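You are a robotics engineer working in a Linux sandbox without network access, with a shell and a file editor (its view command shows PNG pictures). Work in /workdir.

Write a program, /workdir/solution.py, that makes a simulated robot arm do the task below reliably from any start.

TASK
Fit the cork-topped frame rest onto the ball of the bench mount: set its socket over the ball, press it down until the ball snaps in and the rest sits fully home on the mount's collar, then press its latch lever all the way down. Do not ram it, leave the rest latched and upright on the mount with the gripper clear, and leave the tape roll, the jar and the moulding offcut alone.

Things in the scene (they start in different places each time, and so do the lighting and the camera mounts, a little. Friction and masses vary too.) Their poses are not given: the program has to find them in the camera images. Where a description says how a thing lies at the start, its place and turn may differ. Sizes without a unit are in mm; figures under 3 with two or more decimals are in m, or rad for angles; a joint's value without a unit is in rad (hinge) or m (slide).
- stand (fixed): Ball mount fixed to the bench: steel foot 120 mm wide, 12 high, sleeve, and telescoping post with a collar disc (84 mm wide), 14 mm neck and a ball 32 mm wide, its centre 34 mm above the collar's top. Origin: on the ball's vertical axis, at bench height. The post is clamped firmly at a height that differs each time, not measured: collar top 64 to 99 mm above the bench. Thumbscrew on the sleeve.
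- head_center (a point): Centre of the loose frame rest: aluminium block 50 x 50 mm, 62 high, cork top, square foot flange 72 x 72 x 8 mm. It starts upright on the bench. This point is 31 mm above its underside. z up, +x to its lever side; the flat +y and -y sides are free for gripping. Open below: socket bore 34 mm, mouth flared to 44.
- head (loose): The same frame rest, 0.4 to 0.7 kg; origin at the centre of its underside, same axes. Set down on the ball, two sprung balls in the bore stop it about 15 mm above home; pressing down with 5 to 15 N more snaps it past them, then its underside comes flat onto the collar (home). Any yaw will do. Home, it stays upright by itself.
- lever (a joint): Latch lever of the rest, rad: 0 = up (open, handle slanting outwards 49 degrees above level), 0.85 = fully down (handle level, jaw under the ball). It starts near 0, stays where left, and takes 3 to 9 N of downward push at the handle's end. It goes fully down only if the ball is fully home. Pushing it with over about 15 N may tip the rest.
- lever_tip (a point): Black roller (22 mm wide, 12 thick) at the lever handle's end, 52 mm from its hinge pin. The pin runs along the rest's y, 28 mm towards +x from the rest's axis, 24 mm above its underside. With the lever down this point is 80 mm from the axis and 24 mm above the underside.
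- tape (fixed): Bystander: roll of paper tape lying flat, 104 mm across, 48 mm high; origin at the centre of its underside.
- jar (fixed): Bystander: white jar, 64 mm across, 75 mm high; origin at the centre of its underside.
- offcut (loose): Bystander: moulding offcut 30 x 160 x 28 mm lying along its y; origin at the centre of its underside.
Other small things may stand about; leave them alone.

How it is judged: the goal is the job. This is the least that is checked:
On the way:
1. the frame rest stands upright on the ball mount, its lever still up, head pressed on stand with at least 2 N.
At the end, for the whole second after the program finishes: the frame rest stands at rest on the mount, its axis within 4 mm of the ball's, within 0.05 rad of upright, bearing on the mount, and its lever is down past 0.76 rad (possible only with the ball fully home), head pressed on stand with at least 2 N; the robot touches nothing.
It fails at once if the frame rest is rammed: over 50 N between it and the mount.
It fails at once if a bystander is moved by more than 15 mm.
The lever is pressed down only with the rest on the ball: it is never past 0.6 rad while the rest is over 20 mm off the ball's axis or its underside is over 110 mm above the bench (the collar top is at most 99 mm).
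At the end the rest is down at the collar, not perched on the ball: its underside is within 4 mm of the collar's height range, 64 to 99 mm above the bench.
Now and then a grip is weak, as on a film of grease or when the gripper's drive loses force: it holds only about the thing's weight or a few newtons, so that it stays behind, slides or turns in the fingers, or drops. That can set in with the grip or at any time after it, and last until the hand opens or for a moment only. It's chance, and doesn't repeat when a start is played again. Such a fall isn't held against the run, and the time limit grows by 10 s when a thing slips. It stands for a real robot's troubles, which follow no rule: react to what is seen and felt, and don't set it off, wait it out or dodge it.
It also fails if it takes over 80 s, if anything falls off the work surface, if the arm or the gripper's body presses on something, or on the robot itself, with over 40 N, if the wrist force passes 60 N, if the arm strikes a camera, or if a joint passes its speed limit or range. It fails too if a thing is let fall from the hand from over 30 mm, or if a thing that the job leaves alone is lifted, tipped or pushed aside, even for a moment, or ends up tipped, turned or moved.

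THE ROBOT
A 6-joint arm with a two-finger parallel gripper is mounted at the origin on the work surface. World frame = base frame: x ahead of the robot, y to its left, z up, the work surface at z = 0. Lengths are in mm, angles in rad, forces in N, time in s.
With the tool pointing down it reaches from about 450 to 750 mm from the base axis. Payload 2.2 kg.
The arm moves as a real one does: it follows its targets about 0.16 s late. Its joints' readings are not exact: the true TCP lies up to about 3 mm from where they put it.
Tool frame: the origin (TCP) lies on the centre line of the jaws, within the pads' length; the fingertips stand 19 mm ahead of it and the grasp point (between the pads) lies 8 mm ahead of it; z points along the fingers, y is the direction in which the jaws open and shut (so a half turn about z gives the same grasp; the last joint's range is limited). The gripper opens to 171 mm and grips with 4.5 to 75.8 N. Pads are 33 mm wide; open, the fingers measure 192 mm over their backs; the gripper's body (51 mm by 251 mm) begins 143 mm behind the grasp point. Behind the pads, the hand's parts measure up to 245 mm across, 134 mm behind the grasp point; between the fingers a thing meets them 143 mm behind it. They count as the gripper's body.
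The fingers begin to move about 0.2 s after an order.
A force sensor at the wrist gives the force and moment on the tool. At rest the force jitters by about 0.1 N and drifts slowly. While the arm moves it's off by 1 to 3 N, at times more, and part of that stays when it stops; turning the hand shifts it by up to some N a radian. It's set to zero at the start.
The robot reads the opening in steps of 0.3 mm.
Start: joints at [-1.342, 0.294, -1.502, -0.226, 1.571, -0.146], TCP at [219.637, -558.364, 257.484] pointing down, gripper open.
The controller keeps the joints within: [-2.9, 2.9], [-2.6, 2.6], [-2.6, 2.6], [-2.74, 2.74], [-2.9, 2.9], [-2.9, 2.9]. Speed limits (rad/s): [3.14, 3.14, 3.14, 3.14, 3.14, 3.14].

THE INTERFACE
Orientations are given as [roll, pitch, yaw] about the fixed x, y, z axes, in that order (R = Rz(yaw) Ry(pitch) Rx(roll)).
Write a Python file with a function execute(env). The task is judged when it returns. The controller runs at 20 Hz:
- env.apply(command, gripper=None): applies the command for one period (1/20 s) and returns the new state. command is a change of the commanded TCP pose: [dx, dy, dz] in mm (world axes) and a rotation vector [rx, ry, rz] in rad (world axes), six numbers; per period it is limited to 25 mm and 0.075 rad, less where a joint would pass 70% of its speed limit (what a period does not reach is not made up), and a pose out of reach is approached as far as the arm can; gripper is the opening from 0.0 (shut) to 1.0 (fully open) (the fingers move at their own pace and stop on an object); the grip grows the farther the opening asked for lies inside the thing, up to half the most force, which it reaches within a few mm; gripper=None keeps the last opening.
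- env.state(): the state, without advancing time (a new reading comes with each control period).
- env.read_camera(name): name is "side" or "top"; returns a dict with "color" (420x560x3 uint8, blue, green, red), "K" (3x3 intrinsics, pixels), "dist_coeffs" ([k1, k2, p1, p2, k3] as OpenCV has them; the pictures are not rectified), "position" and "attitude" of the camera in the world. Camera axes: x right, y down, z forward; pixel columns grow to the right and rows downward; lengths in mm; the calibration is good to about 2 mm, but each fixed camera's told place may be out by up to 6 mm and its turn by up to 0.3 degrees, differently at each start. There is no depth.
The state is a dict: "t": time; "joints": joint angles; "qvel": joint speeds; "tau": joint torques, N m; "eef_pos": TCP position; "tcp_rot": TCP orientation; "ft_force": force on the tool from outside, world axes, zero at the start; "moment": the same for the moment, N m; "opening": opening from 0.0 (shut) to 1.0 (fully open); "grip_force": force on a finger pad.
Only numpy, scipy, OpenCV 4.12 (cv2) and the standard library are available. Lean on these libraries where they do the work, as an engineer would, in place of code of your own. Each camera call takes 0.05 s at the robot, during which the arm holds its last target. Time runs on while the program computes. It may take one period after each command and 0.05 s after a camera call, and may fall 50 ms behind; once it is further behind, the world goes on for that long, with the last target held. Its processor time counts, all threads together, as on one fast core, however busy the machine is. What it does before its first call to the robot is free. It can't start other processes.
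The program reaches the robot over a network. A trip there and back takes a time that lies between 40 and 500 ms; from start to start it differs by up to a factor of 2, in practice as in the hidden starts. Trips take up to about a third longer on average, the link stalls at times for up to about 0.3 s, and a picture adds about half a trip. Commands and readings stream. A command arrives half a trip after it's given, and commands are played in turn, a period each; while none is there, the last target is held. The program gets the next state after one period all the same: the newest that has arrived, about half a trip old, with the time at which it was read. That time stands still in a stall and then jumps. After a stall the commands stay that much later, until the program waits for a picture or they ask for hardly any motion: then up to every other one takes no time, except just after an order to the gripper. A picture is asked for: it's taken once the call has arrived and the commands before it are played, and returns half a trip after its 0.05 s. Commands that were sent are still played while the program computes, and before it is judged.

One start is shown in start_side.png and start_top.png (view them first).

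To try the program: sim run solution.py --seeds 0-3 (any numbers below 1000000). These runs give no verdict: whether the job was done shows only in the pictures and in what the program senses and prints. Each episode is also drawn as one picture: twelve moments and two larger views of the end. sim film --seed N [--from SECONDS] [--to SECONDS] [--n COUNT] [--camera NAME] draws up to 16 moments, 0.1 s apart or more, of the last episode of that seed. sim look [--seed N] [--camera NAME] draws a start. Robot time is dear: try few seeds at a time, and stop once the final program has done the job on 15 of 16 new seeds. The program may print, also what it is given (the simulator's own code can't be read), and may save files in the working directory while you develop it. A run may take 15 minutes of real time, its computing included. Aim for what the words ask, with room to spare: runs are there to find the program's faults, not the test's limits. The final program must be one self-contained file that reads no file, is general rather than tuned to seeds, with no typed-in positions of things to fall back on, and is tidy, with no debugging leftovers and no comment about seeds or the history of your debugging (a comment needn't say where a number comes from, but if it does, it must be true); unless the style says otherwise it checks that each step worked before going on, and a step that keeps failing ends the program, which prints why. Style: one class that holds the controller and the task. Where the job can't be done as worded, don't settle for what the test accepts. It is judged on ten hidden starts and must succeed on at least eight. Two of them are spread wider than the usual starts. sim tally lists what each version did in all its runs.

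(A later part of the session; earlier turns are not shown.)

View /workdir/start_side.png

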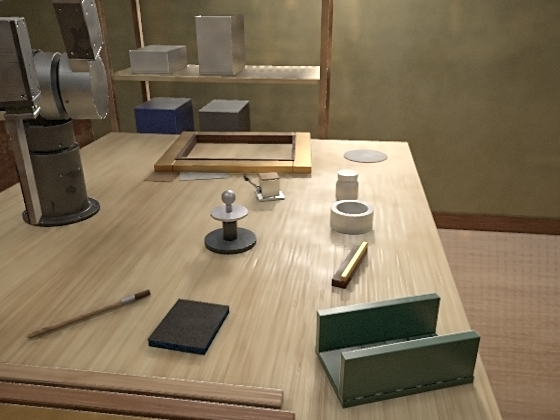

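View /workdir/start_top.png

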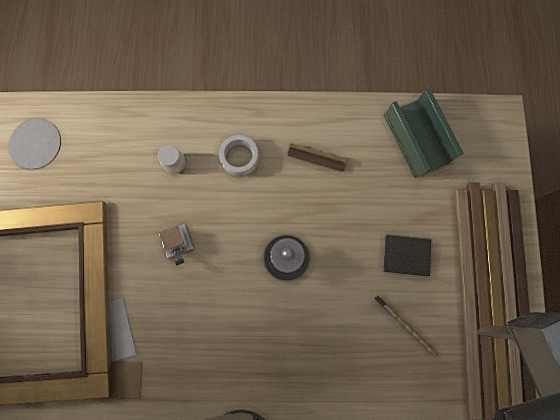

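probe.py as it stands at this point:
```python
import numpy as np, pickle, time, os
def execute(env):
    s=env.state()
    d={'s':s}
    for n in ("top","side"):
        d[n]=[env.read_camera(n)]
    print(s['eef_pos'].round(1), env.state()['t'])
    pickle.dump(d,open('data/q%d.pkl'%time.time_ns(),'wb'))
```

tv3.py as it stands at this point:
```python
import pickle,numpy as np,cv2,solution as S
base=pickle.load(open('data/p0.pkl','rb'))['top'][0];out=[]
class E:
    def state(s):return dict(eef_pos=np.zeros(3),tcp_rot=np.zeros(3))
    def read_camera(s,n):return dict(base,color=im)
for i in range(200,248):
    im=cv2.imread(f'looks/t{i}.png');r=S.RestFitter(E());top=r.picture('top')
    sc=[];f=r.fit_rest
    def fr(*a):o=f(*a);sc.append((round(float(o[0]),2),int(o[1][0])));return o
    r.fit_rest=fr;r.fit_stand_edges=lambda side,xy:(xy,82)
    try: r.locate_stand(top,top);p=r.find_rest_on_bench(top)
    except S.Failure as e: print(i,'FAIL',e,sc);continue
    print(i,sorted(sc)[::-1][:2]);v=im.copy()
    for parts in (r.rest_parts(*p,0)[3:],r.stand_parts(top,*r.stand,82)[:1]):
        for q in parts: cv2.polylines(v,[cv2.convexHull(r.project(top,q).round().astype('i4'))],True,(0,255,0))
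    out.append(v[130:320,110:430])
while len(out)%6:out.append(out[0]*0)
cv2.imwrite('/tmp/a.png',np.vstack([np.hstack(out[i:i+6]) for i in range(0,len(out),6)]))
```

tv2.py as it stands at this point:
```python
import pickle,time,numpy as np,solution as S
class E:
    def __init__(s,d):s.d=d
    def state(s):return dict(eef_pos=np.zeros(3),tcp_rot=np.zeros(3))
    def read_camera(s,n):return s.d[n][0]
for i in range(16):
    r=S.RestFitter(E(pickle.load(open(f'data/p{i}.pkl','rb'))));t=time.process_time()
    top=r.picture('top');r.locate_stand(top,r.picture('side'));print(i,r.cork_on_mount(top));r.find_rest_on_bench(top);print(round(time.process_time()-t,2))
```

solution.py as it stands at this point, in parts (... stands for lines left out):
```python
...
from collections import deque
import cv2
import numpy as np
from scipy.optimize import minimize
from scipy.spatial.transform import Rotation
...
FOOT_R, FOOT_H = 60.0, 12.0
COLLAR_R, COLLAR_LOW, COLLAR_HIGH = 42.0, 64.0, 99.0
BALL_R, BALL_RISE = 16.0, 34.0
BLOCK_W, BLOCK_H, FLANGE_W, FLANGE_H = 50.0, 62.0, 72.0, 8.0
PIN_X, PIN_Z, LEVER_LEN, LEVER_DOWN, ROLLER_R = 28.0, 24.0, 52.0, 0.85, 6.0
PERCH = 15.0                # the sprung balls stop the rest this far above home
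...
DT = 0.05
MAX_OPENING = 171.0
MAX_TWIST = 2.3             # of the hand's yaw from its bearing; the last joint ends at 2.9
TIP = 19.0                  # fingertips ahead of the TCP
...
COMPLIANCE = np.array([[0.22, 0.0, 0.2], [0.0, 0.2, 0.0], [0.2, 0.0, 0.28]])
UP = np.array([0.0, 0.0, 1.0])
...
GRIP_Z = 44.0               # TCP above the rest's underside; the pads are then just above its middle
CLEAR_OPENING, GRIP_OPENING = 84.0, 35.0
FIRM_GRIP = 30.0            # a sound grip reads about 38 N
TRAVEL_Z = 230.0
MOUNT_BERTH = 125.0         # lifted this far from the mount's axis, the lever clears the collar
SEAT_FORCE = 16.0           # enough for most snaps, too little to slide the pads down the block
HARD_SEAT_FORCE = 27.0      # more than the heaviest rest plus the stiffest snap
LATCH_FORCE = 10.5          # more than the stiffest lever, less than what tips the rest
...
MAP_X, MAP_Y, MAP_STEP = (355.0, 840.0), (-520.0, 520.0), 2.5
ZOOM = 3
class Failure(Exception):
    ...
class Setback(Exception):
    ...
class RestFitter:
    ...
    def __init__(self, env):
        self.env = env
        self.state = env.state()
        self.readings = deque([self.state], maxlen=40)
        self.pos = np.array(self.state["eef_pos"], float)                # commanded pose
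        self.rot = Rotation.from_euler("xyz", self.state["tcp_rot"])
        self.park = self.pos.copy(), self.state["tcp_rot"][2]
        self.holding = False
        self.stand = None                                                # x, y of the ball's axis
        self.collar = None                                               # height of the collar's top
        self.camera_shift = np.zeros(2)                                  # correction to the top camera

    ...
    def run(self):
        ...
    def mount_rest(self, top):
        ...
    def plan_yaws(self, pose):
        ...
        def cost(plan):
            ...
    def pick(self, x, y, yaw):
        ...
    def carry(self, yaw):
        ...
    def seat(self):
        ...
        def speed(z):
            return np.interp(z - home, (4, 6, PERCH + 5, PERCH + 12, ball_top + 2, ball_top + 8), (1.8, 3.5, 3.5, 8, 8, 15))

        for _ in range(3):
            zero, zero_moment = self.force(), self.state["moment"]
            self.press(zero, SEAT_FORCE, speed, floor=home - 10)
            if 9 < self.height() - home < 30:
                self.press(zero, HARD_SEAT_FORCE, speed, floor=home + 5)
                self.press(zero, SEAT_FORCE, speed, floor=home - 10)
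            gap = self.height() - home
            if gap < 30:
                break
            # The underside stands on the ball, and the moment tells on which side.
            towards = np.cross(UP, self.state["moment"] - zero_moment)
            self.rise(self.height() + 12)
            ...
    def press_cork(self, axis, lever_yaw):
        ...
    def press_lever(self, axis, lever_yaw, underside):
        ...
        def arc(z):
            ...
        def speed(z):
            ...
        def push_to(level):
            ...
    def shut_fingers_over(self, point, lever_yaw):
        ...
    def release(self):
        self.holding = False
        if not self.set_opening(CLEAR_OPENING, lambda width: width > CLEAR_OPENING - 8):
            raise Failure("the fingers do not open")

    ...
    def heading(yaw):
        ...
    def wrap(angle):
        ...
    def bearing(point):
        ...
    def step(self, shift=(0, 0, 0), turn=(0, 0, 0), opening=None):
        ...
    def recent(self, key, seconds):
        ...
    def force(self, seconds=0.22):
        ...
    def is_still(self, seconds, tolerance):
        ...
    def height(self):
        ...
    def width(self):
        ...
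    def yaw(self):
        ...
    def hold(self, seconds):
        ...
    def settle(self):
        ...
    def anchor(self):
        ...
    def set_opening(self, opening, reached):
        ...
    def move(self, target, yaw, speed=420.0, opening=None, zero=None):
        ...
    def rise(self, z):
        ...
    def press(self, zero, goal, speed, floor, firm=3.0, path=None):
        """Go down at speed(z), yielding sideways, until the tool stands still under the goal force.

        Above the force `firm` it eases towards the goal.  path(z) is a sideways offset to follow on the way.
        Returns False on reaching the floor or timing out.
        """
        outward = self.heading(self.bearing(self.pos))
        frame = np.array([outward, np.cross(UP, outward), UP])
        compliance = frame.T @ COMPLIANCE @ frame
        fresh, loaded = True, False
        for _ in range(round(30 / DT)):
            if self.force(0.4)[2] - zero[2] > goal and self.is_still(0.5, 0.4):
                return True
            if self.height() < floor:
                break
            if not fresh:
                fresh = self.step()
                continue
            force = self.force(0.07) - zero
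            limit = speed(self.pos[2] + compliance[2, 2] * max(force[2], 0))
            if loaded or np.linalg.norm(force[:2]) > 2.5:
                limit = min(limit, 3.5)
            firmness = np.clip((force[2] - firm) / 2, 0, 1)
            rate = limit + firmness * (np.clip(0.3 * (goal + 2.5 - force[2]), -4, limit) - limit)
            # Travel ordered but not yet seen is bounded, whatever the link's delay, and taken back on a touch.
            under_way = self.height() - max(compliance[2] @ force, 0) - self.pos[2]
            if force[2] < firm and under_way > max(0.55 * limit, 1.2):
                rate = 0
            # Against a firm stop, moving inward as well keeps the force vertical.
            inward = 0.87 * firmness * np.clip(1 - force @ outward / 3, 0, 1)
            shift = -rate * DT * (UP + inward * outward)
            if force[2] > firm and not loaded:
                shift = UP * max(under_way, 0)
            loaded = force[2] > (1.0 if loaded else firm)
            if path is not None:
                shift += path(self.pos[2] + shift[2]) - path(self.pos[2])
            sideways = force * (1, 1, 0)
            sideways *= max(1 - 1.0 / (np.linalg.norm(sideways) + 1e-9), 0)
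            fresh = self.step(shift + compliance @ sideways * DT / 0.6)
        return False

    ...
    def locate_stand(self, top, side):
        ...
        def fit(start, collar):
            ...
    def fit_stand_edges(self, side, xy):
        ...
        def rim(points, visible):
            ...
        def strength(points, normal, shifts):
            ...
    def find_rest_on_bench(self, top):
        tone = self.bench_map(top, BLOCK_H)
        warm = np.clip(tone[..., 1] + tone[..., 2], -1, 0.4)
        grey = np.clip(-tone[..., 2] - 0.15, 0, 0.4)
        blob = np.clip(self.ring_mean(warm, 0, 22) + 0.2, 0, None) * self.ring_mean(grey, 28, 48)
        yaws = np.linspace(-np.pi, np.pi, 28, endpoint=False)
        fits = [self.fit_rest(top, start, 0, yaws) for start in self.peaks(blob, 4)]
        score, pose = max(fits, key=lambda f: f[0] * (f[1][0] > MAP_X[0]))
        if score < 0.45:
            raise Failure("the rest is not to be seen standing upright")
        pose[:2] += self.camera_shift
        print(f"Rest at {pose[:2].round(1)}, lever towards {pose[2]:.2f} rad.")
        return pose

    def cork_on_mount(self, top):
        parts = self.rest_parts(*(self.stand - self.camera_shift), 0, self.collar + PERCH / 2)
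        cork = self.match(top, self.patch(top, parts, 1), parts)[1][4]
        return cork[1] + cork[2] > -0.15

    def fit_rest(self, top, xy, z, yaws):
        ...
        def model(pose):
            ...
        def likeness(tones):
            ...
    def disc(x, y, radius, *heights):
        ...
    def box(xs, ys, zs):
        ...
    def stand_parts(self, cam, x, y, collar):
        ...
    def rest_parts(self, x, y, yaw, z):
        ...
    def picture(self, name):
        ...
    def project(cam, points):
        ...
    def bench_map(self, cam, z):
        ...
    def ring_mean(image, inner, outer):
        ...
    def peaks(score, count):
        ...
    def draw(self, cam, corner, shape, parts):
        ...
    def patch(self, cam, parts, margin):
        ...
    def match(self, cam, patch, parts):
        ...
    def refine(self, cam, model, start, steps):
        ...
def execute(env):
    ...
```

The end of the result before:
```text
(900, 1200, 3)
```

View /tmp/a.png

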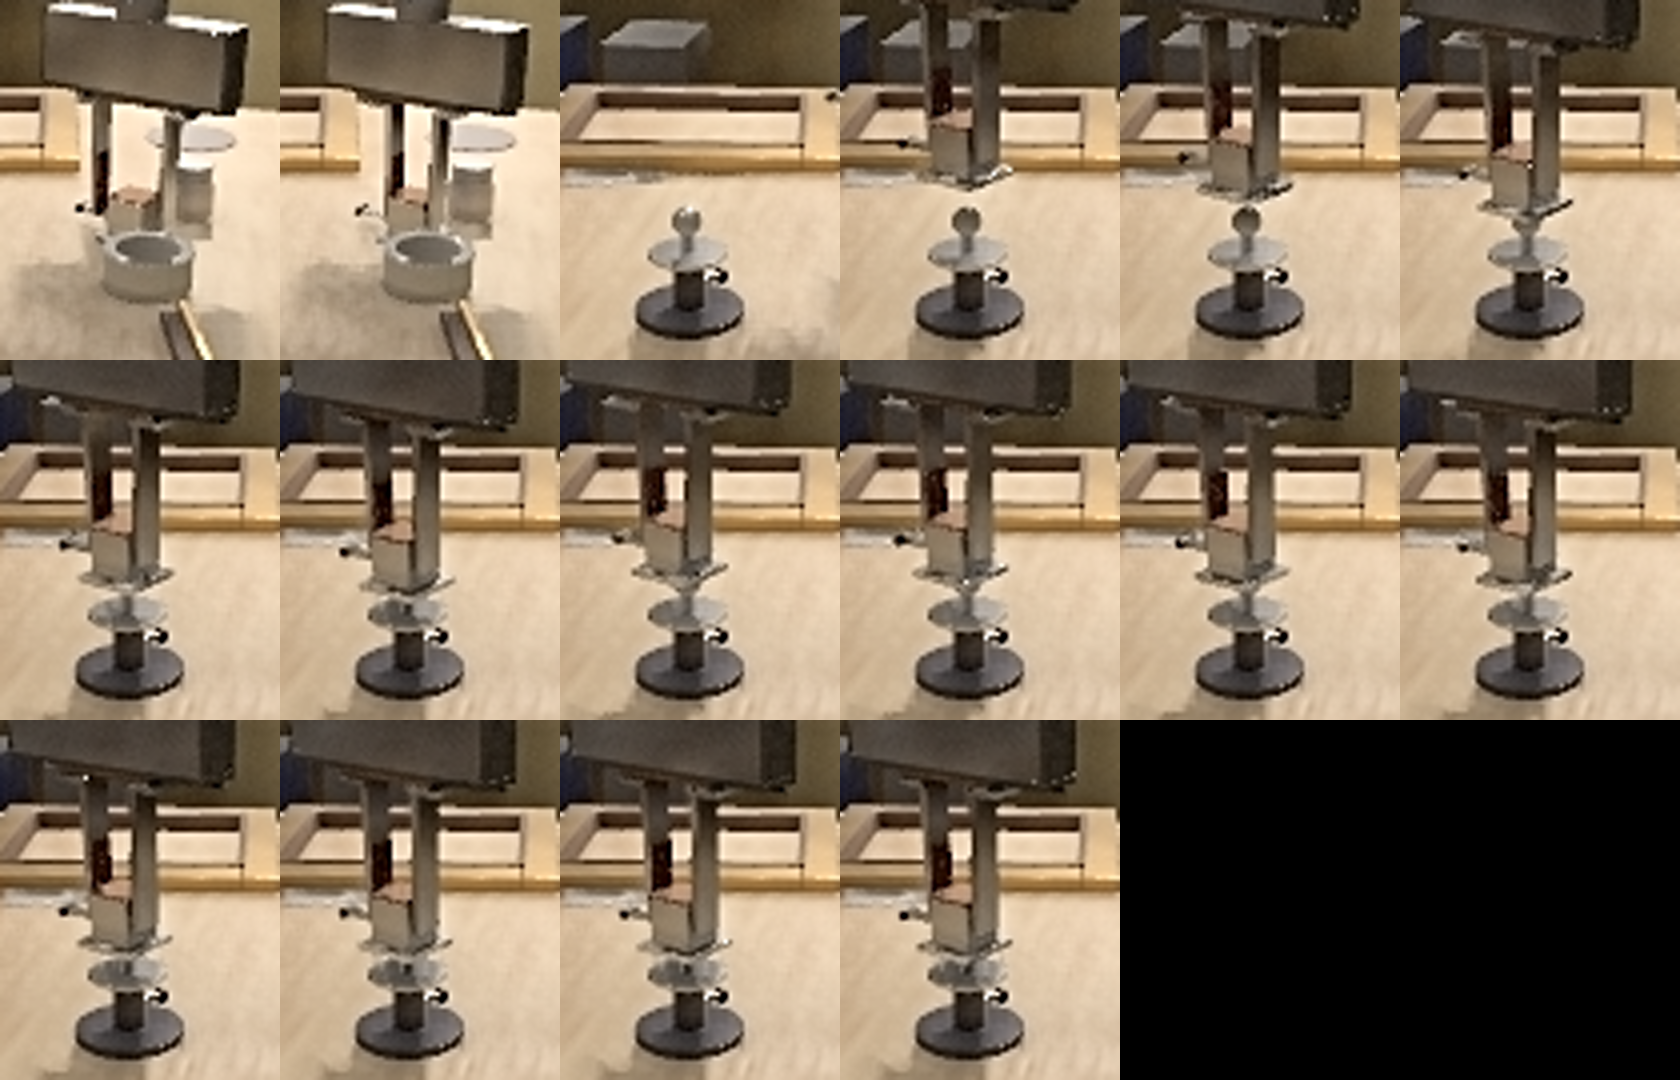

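```bash
cd /workdir; sim run probe.py --seeds 1005-1005 >/dev/null; mv data/q*.pkl data/p16.pkl; cat > tv4.py <<'E'
import pickle,numpy as np,cv2,solution as S
np.set_printoptions(precision=2,suppress=True,linewidth=200)
d=pickle.load(open('data/p16.pkl','rb'))
class E:
    def state(s):return dict(eef_pos=np.zeros(3),tcp_rot=np.zeros(3))
    def read_camera(s,n):return d[n][0]
r=S.RestFitter(E());top=r.picture('top');p=r.find_rest_on_bench(top);o=[]
c=r.project(top,np.r_[p[:2],30]).astype(int)-45
for k in range(4):
    q,Q,T=r.refine(top,lambda p:r.rest_parts(*p,0),p+(0,0,k*np.pi/2),(3,3,.1));print(q,Q,T.ravel())
    im=cv2.warpAffine(top['color'],np.array([[1/5.,0,c[0]],[0,1/5.,c[1]]]),(450,450),flags=cv2.INTER_CUBIC|cv2.WARP_INVERSE_MAP);raw=im.copy()
    for a in r.rest_parts(*q,0): cv2.polylines(im,[cv2.convexHull(np.round((r.project(top,a)-c)*5*16).astype('i4'))],True,(0,255,0),1,8,4)
    o.append(im)
t=cv2.warpAffine(top['tone'],np.array([[1/5.,0,c[0]],[0,1/5.,c[1]]]),(450,450),flags=cv2.WARP_INVERSE_MAP)
cv2.imwrite('/tmp/a.png',np.vstack([np.hstack([raw]+o[:2]),np.hstack([np.clip(128+t*128,0,255).astype('u1')]+o[2:])]))
E
python3 tv4.py
```

View /tmp/a.png

```text
Rest at [699.4 133.3], lever towards 1.08 rad.
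[699.16 133.3    1.08] 0.7216643173944443 [-0.24  0.   -0.02 -0.45 -0.17 -0.33 -0.05  0.01  0.   -0.5  -0.01 -0.17 -0.26  0.47  0.37 -0.41  0.07  0.09]
[698.35 133.39   2.64] 0.7291162987189094 [-0.2   0.02 -0.01 -0.44 -0.16 -0.32 -0.49 -0.14 -0.31 -0.51 -0.03 -0.19 -0.26  0.47  0.37 -0.56  0.09  0.05]
[699.09 133.42   4.22] 0.7516970488510533 [-0.23  0.02 -0.01 -0.44 -0.17 -0.33 -0.56 -0.13 -0.26 -0.5  -0.01 -0.17 -0.26  0.47  0.37 -0.4   0.    0.  ]
[698.92 132.79   5.8 ] 0.7530872626852009 [-0.16 -0.01 -0.03 -0.46 -0.16 -0.32 -0.    0.    0.01 -0.5  -0.02 -0.18 -0.26  0.47  0.37  0.08 -0.06 -0.06]
```

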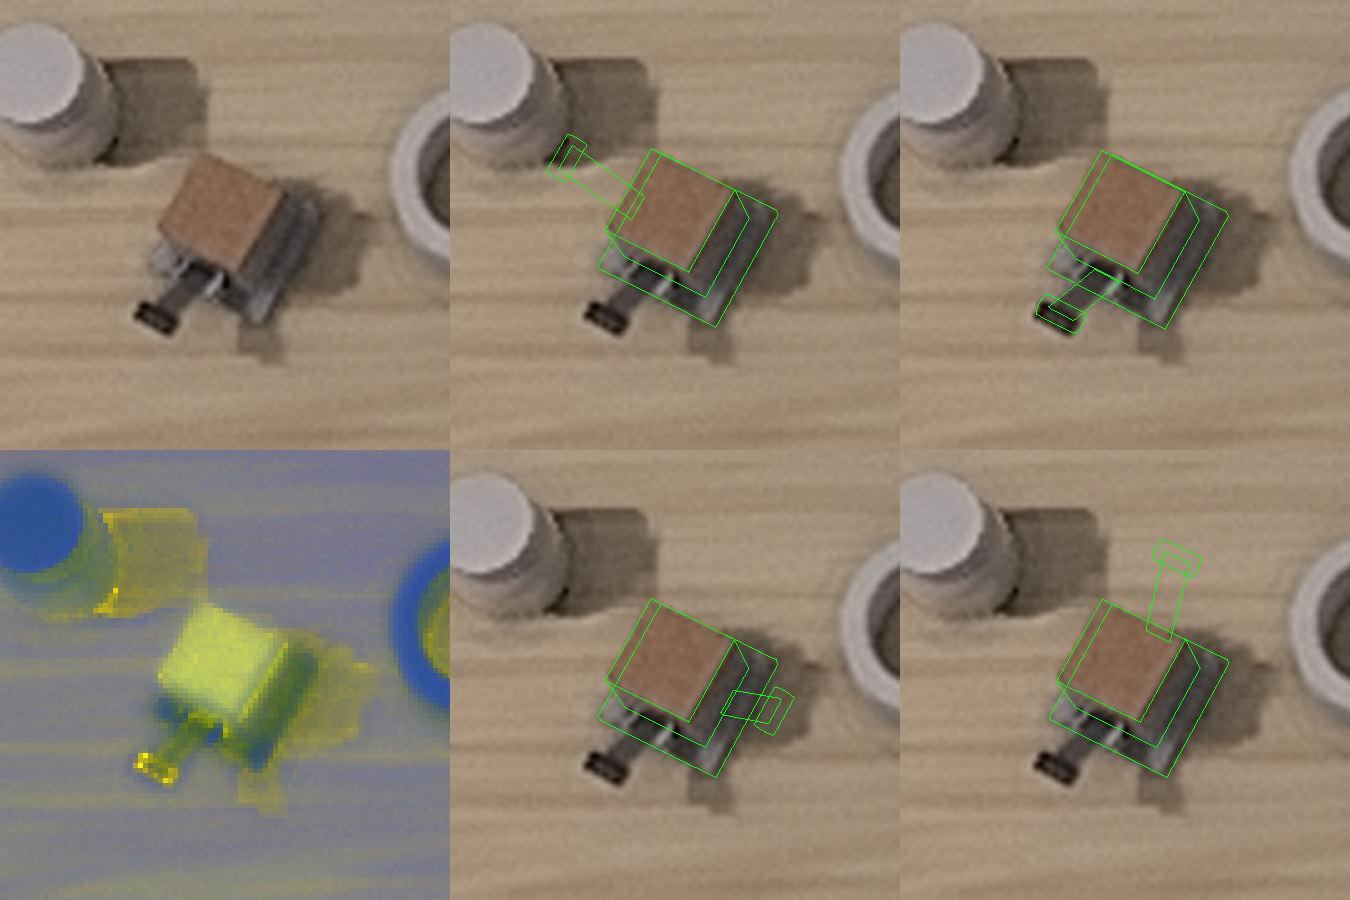

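```bash
cd /workdir; for s in $(seq 248 319); do cp $(sim look --seed $s --camera top | cut -d' ' -f2) looks/t$s.png; done
cat > tv5.py <<'E'
import pickle,numpy as np,cv2,solution as S,io,contextlib
np.set_printoptions(precision=2,suppress=True,linewidth=200)
base=pickle.load(open('data/p0.pkl','rb'))['top'][0]
cams=[(i,pickle.load(open(f'data/p{i}.pkl','rb'))['top'][0]) for i in range(17)]+[(i,dict(base,color=cv2.imread(f'looks/t{i}.png'))) for i in range(200,320)]
class E:
    def state(s):return dict(eef_pos=np.zeros(3),tcp_rot=np.zeros(3))
    def read_camera(s,n):return cam
res=[]
for i,cam in cams:
    r=S.RestFitter(E());top=r.picture('top')
    try:
        with contextlib.redirect_stdout(io.StringIO()): p=r.find_rest_on_bench(top)
    except S.Failure: print(i,'FAIL');continue
    f=[]
    for k in range(4):
        parts=r.rest_parts(p[0],p[1],p[2]+k*np.pi/2,0)
        T=r.match(top,r.patch(top,parts,1),parts)[1]
        ro=r.patch(top,parts[4:],1)[2][0];big=r.patch(top,parts[4:],4)[2][0]
        f.append([-T[5,0],-np.percentile(ro,15),np.percentile(big,70)-np.percentile(ro,15),-T[2,2],-T[2,0]])
    res.append((i,p,np.array(f)))
pickle.dump(res,open('/tmp/res.pkl','wb'))
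for name,w in [('mean',[1,0,0,0,0]),('p15',[0,1,0,0,0]),('contrast',[0,0,1,0,0]),('p15+c',[0,1,1,0,0]),('p15+c+h',[0,1,1,.5,0])]:
    m=[(round(float(np.diff(np.sort(f@w))[-1]),2),i,int((f@w).argmax())) for i,p,f in res]
    print(name,sorted(m)[:7],'changed',[x for x in m if x[2]])
E
OMP_NUM_THREADS=1 python3 tv5.py
```

```text
mean [(0.03, 309, 0), (0.04, 260, 1), (0.06, 211, 0), (0.06, 268, 3), (0.1, 229, 0), (0.12, 16, 1), (0.13, 265, 0)] changed [(0.12, 16, 1), (0.04, 260, 1), (0.06, 268, 3), (0.21, 294, 2)]
p15 [(0.0, 308, 3), (0.06, 11, 0), (0.09, 16, 1), (0.1, 211, 0), (0.13, 300, 0), (0.19, 260, 1), (0.21, 229, 0)] changed [(0.09, 16, 1), (0.19, 260, 1), (0.23, 268, 3), (0.34, 294, 2), (0.0, 308, 3), (0.34, 309, 2)]
contrast [(0.09, 308, 0), (0.1, 16, 1), (0.12, 11, 3), (0.13, 300, 0), (0.2, 213, 0), (0.24, 6, 0), (0.26, 266, 0)] changed [(0.12, 11, 3), (0.1, 16, 1), (0.5, 260, 1), (0.64, 268, 3), (0.33, 294, 2), (0.77, 309, 2)]
p15+c [(0.06, 11, 3), (0.09, 308, 0), (0.19, 16, 1), (0.26, 300, 0), (0.44, 211, 0), (0.55, 236, 0), (0.63, 212, 0)] changed [(0.06, 11, 3), (0.19, 16, 1), (0.69, 260, 1), (0.87, 268, 3), (0.67, 294, 2), (1.14, 309, 2)]
p15+c+h [(0.22, 11, 0), (0.34, 16, 1), (0.35, 308, 0), (0.46, 300, 0), (0.57, 211, 0), (0.57, 217, 0), (0.66, 212, 0)] changed [(0.34, 16, 1), (0.68, 260, 1), (0.9, 268, 3), (0.69, 294, 2), (1.1, 309, 2)]
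```

```bash
cd /workdir; cat > tv6.py <<'E'
exec(open('tv5.py').read().split('res=[]')[0])
res={i:(p,f) for i,p,f in pickle.load(open('/tmp/res.pkl','rb'))};o=[]
for i in (260,268,294,309,11,308,300,211,217,212):
    cam=dict(cams)[i];r=S.RestFitter(E());top=r.picture('top');p,f=res[i];k=(f@[0,1,1,.5,0]).argmax();print(i,f.tolist() and f.ravel())
    c=r.project(top,np.r_[p[:2],30]).astype(int)-45
    im=cv2.warpAffine(top['color'],np.array([[1/4.,0,c[0]],[0,1/4.,c[1]]]),(360,360),flags=cv2.INTER_CUBIC|cv2.WARP_INVERSE_MAP)
    for j in range(4):
      for a in r.rest_parts(p[0],p[1],p[2]+j*np.pi/2,0)[3:]: cv2.polylines(im,[cv2.convexHull(np.round((r.project(top,a)-c)*4*16).astype('i4'))],True,(0,255,0) if j==k else (0,0,255),1,8,4)
    o.append(im)
cv2.imwrite('/tmp/a.png',np.vstack([np.hstack(o[:5]),np.hstack(o[5:])]))
E
python3 tv6.py
```

View /tmp/a.png

```text
260 [ 0.35  0.43  0.13  0.38  0.49  0.38  0.62  0.63  0.35  0.39 -0.01  0.03  0.07 -0.02 -0.01 -0.03 -0.    0.04  0.32  0.  ]
268 [ 0.44  0.51  0.12  0.34  0.49 -0.05 -0.02  0.03  0.08  0.02 -0.03  0.02  0.1   0.07 -0.06  0.5   0.74  0.75  0.42  0.37]
294 [ 0.09  0.14  0.07  0.32  0.23 -0.    0.03  0.05  0.05  0.04  0.36  0.62  0.56  0.51  0.17  0.15  0.29  0.23  0.47  0.3 ]
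309 [ 0.37  0.41  0.05  0.45  0.47 -0.02  0.    0.05  0.22  0.04  0.34  0.75  0.85  0.37  0.45 -0.03  0.02  0.08  0.21 -0.05]
11 [ 0.61  0.79  0.8   0.44  0.46  0.2   0.41  0.41  0.3   0.48 -0.02  0.01  0.06  0.06 -0.04  0.3   0.73  0.91 -0.12  0.43]
308 [ 0.44  0.67  0.67  0.51  0.45  0.12  0.45  0.45  0.36  0.56 -0.01  0.06  0.1   0.05  0.1   0.28  0.67  0.58 -0.02  0.03]
300 [ 0.49  0.59  0.55  0.38  0.37  0.24  0.26  0.06  0.08  0.25  0.24  0.46  0.42 -0.02  0.03  0.33  0.38  0.29  0.12  0.19]
211 [ 0.59  0.71  0.53  0.3   0.49  0.4   0.47  0.12  0.37  0.51 -0.05 -0.03  0.03  0.26  0.06  0.53  0.61  0.19  0.04  0.19]
217 [ 0.64  0.8   0.74  0.08  0.56  0.07  0.43  0.45  0.17 -0.08  0.49  0.57  0.21  0.44  0.48 -0.01  0.02  0.03  0.14  0.12]
212 [ 0.46  0.57  0.54  0.18  0.43  0.    0.04  0.08  0.01  0.04 -0.04  0.03  0.08  0.22  0.16  0.15  0.27  0.21  0.13  0.38]
```

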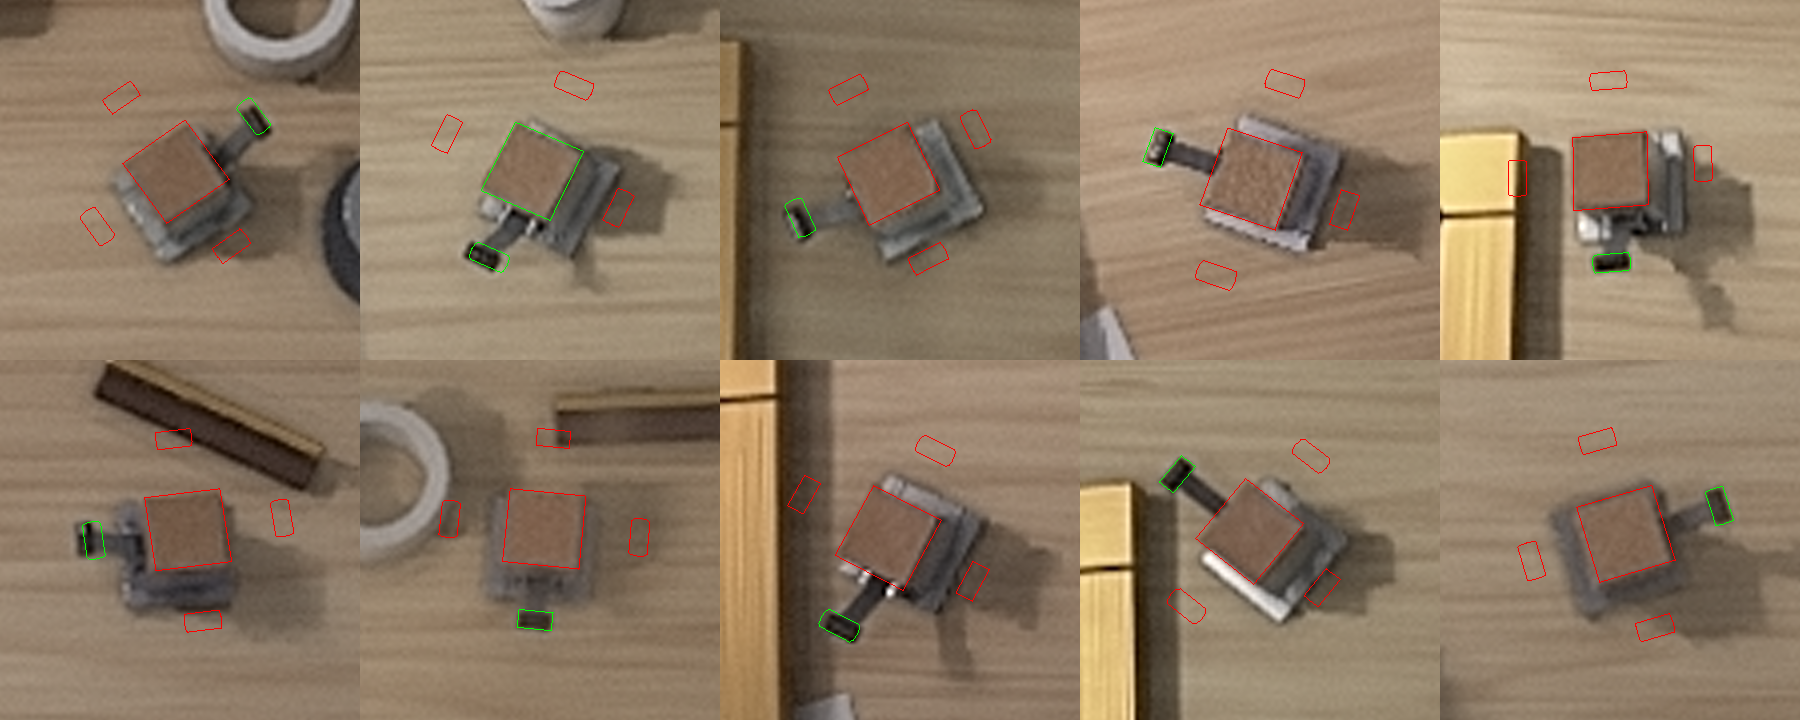

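```bash
cd /workdir; python3 - <<'E'
import pickle,numpy as np
res=pickle.load(open('/tmp/res.pkl','rb'))
for w in ([0,1,1,.5,0],[0,1,1,1,0],[1,1,1,1,0],[1,0,1,1,0],[1,0,1,1,.5]):
    print(w,sorted((round(float(np.diff(np.sort(f@w))[-1]),2),i) for i,p,f in res)[:6],sum((f@w).argmax()!=(f@[0,1,1,.5,0]).argmax() for i,p,f in res))
s=open('solution.py').read()
def rep(a,b):
    global s
    assert a in s,a
    s=s.replace(a,b)
a=s.index("        yaws = np.linspace(-np.pi");b=s.index("        score, pose = max(fits")
s=s[:a]+'''        fits = []
        for start in self.peaks(blob, 4):
            score, pose = self.fit_rest(top, start, 0, np.linspace(-np.pi, np.pi, 28, endpoint=False))
            # The block is square and a shadow can pass for the roller, so all four sides are compared.
            yaw = max(pose[2] + np.arange(4) * np.pi / 2, key=lambda a: self.lever_evidence(top, *pose[:2], a))
            fits.append((score, pose) if yaw == pose[2] else self.fit_rest(top, pose[:2], 0, [self.wrap(yaw)]))
'''+s[b:]
rep('''    def cork_on_mount(''','''    def lever_evidence(self, top, x, y, yaw):
        """High where a grey handle leads to a small black spot that stands out from its surroundings."""
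        parts = self.rest_parts(x, y, yaw, 0)
        tones = self.match(top, self.patch(top, parts, 1), parts)[1]
        roller, around = (self.patch(top, parts[4:], margin)[2][0] for margin in (1, 4))
        black = np.percentile(roller, 15)
        return (np.percentile(around, 70) - black) - black - tones[5, 0] - tones[2, 2]

    def cork_on_mount(''')
# snap signature
rep('''            self.press(zero, SEAT_FORCE, speed, floor=home - 10)
            if 9 <''','''            self.least_force = np.inf
            self.press(zero, SEAT_FORCE, speed, floor=home - 10)
            if 9 <''')
rep('''            if gap < 30:
                break
''','''            # Past the ball's equator the sprung balls pull the rest down; it may hang low in the fingers.
            if gap < 12 or self.least_force < -2:
                break
            if gap < 30:
                raise Failure(f"the rest jams {gap:.0f} mm above the collar")
''')
rep("self.rise(self.height() + 12)","self.rise(self.height() + BALL_R + 2)")
rep('''            limit = speed(self.pos[2]''','''            self.least_force = min(self.least_force, self.force()[2] - zero[2])
            limit = speed(self.pos[2]''')
rep('''        self.holding = False
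        self.stand''','''        self.holding = False
        self.least_force = np.inf                                        # lowest upward force met while pressing
        self.stand''')
open('solution.py','w').write(s)
for k in (0,1,2,3,4,5,6,7,10,11,13,14,15):
    L=pickle.load(open(f'logs/{k}.pkl','rb'))[0];F=np.array([l['ft_force'][2] for l in L if l['tag']=='seat/press'])
    if len(F)>100: G=np.convolve(F-F[:3].mean(),np.ones(5)/5,'valid');print(k,G.min().round(1),G[:70].min().round(1),end=' | ')
E
OMP_NUM_THREADS=1 python3 tv5.py | cut -c1-400 | tail -n 3;  sed -i 's/range(200,248)/range(248,320)/' tv3.py; OMP_NUM_THREADS=1 python3 tv3.py | grep '^[0-9]' | sort -t'(' -k2 | head -6
```

View /tmp/a.png

```text
[0, 1, 1, 0.5, 0] [(0.22, 11), (0.34, 16), (0.35, 308), (0.46, 300), (0.57, 211), (0.57, 217)] 0
[0, 1, 1, 1, 0] [(0.39, 217), (0.5, 11), (0.5, 16), (0.59, 211), (0.59, 308), (0.6, 311)] 0
[1, 1, 1, 1, 0] [(0.54, 217), (0.62, 16), (0.7, 260), (0.76, 211), (0.76, 311), (0.78, 308)] 0
[1, 0, 1, 1, 0] [(0.31, 217), (0.49, 311), (0.51, 260), (0.52, 264), (0.53, 16), (0.54, 211)] 0
[1, 0, 1, 1, 0.5] [(0.35, 217), (0.46, 260), (0.5, 311), (0.52, 294), (0.53, 211), (0.56, 261)] 0
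0 -6.1 -0.5 | 2 -2.4 0.0 | 3 -3.8 -0.2 | 4 -6.3 -0.0 | 5 -6.5 -0.3 | 6 -3.8 -0.1 | 10 -6.5 -0.1 | 11 -5.1 -0.5 | 13 -4.4 -0.4 | 14 -3.9 -0.4 | 15 -2.5 -0.2 | contrast [(0.09, 308, 0), (0.1, 16, 0), (0.12, 11, 3), (0.13, 300, 0), (0.2, 213, 0), (0.24, 6, 0), (0.26, 266, 0)] changed [(0.12, 11, 3)]
p15+c [(0.06, 11, 3), (0.09, 308, 0), (0.18, 16, 0), (0.26, 300, 0), (0.44, 211, 0), (0.55, 236, 0), (0.58, 260, 0)] changed [(0.06, 11, 3)]
p15+c+h [(0.22, 11, 0), (0.34, 16, 0), (0.35, 308, 0), (0.46, 300, 0), (0.57, 211, 0), (0.57, 217, 0), (0.59, 260, 0)] changed []
306 [(0.54, 442), (-0.01, 649)]
248 [(0.55, 478), (0.28, 772)]
289 [(0.6, 586), (0.28, 756)]
309 [(0.61, 409), (0.59, 408)]
273 [(0.63, 567), (0.23, 342)]
296 [(0.65, 485), (0.07, 347)]
```

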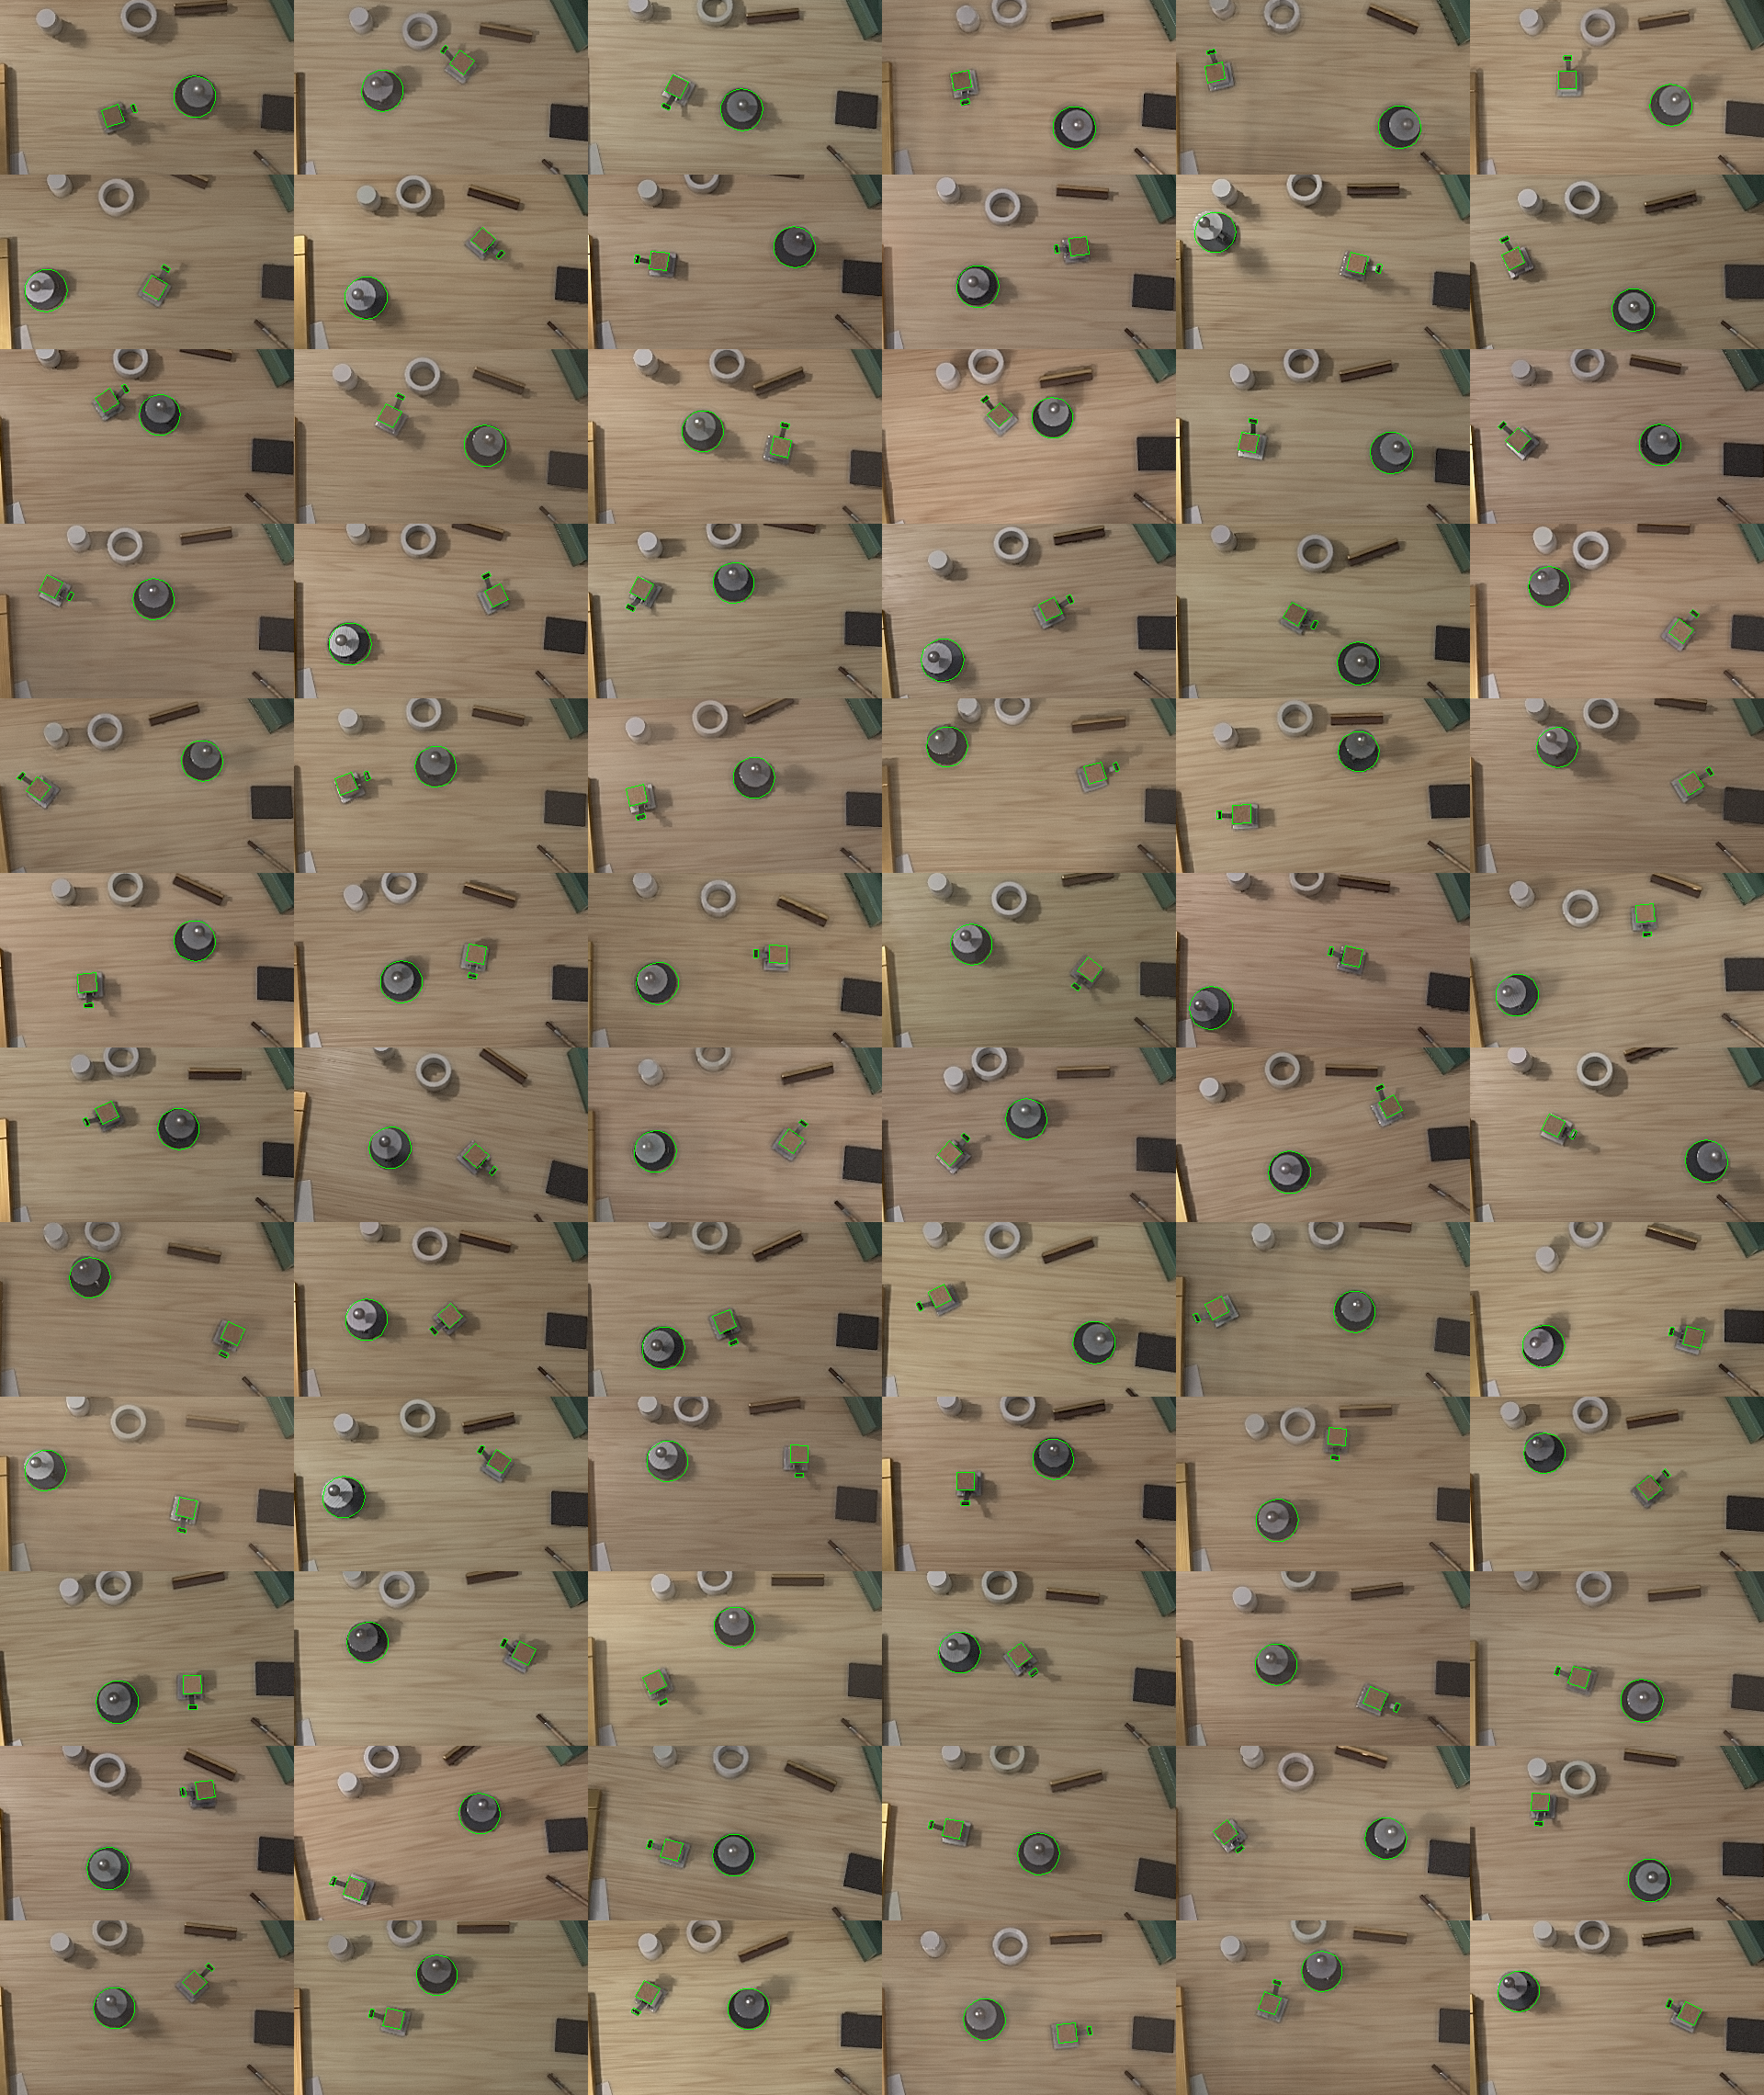

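```bash
cd /workdir; sed -i 's/self.least_force < -2:/self.least_force < -1.6:/; s/if score < 0.45:/if score < 0.42:/' solution.py
sim run solution.py --seeds 2000-2007 | sed 's/(forces smoothed.*limit)//' | grep -v 'printed\|drawn'
```

```text
seed 2000: ran (45.85 s, 0.75 s of it while the program computed)
  peaks : {'wrist_N': 18.32, 'joint_speed': 0.25}
    Mount at [578.5 107.2], collar 65.2 mm high.
    Rest at [ 546.6 -243.5], lever towards 0.15 rad.
    Seated +1.0 mm from the collar height seen.
    Lever pressed to -1.6 mm from level with 8.8 N.
    Done: the rest is home and latched.
seed 2001: ran (46.98 s, 0.93 s of it while the program computed)
  peaks : {'wrist_N': 15.28, 'joint_speed': 0.31}
    Mount at [467.1  38.9], collar 86.5 mm high.
    Rest at [ 469.1 -287.9], lever towards 1.72 rad.
    Seated -2.0 mm from the collar height seen.
    Lever pressed to -1.6 mm from level with 7.5 N.
    Done: the rest is home and latched.
seed 2002: ran (49.96 s, 0.78 s of it while the program computed)
  peaks : {'wrist_N': 14.28, 'joint_speed': 0.26}
    Mount at [542.4  52.5], collar 76.5 mm high.
    Rest at [ 600.9 -116.9], lever towards 0.55 rad.
    Seated -0.0 mm from the collar height seen.
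    Lever pressed to -1.6 mm from level with 8.2 N.
    Done: the rest is home and latched.
seed 2003: ran (46.99 s, 0.92 s of it while the program computed)
  peaks : {'wrist_N': 13.78, 'joint_speed': 0.39}
    Mount at [642.2 175. ], collar 87.8 mm high.
    Rest at [ 423.6 -203.3], lever towards 1.81 rad.
    Seated +1.7 mm from the collar height seen.
    Lever pressed to -1.6 mm from level with 8.0 N.
    Done: the rest is home and latched.
seed 2004: ran (46.86 s, 0.76 s of it while the program computed)
  peaks : {'wrist_N': 14.42, 'joint_speed': 0.27}
    Mount at [560.2 233.2], collar 81.8 mm high.
    Rest at [ 535.3 -242.8], lever towards 1.99 rad.
    Seated -2.0 mm from the collar height seen.
    Lever pressed to -1.5 mm from level with 8.3 N.
    Done: the rest is home and latched.
seed 2005: ran (49.61 s, 0.76 s of it while the program computed)
  peaks : {'wrist_N': 14.77, 'joint_speed': 0.28}
    Mount at [ 465.2 -264. ], collar 76.5 mm high.
    Rest at [522.1 265.3], lever towards 1.30 rad.
    Seated -0.1 mm from the collar height seen.
    Lever pressed to -1.5 mm from level with 6.3 N.
    Done: the rest is home and latched.
seed 2006: ran (55.63 s, 0.78 s of it while the program computed)
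  peaks : {'wrist_N': 21.32, 'joint_speed': 0.29}
    Mount at [ 645.7 -166.3], collar 93.2 mm high.
    Rest at [578.  126.7], lever towards 1.31 rad.
    Seated +1.1 mm from the collar height seen.
    Lever pressed to -1.5 mm from level with 10.4 N.
    Done: the rest is home and latched.
seed 2007: ran (46.37 s, 0.72 s of it while the program computed)
  peaks : {'wrist_N': 11.93, 'joint_speed': 0.32}
    Mount at [518.   87.5], collar 70.5 mm high.
    Rest at [ 465.9 -209.3], lever towards 0.65 rad.
    Seated +1.2 mm from the collar height seen.
    Lever pressed to -1.5 mm from level with 10.0 N.
    Done: the rest is home and latched.
8 run
```

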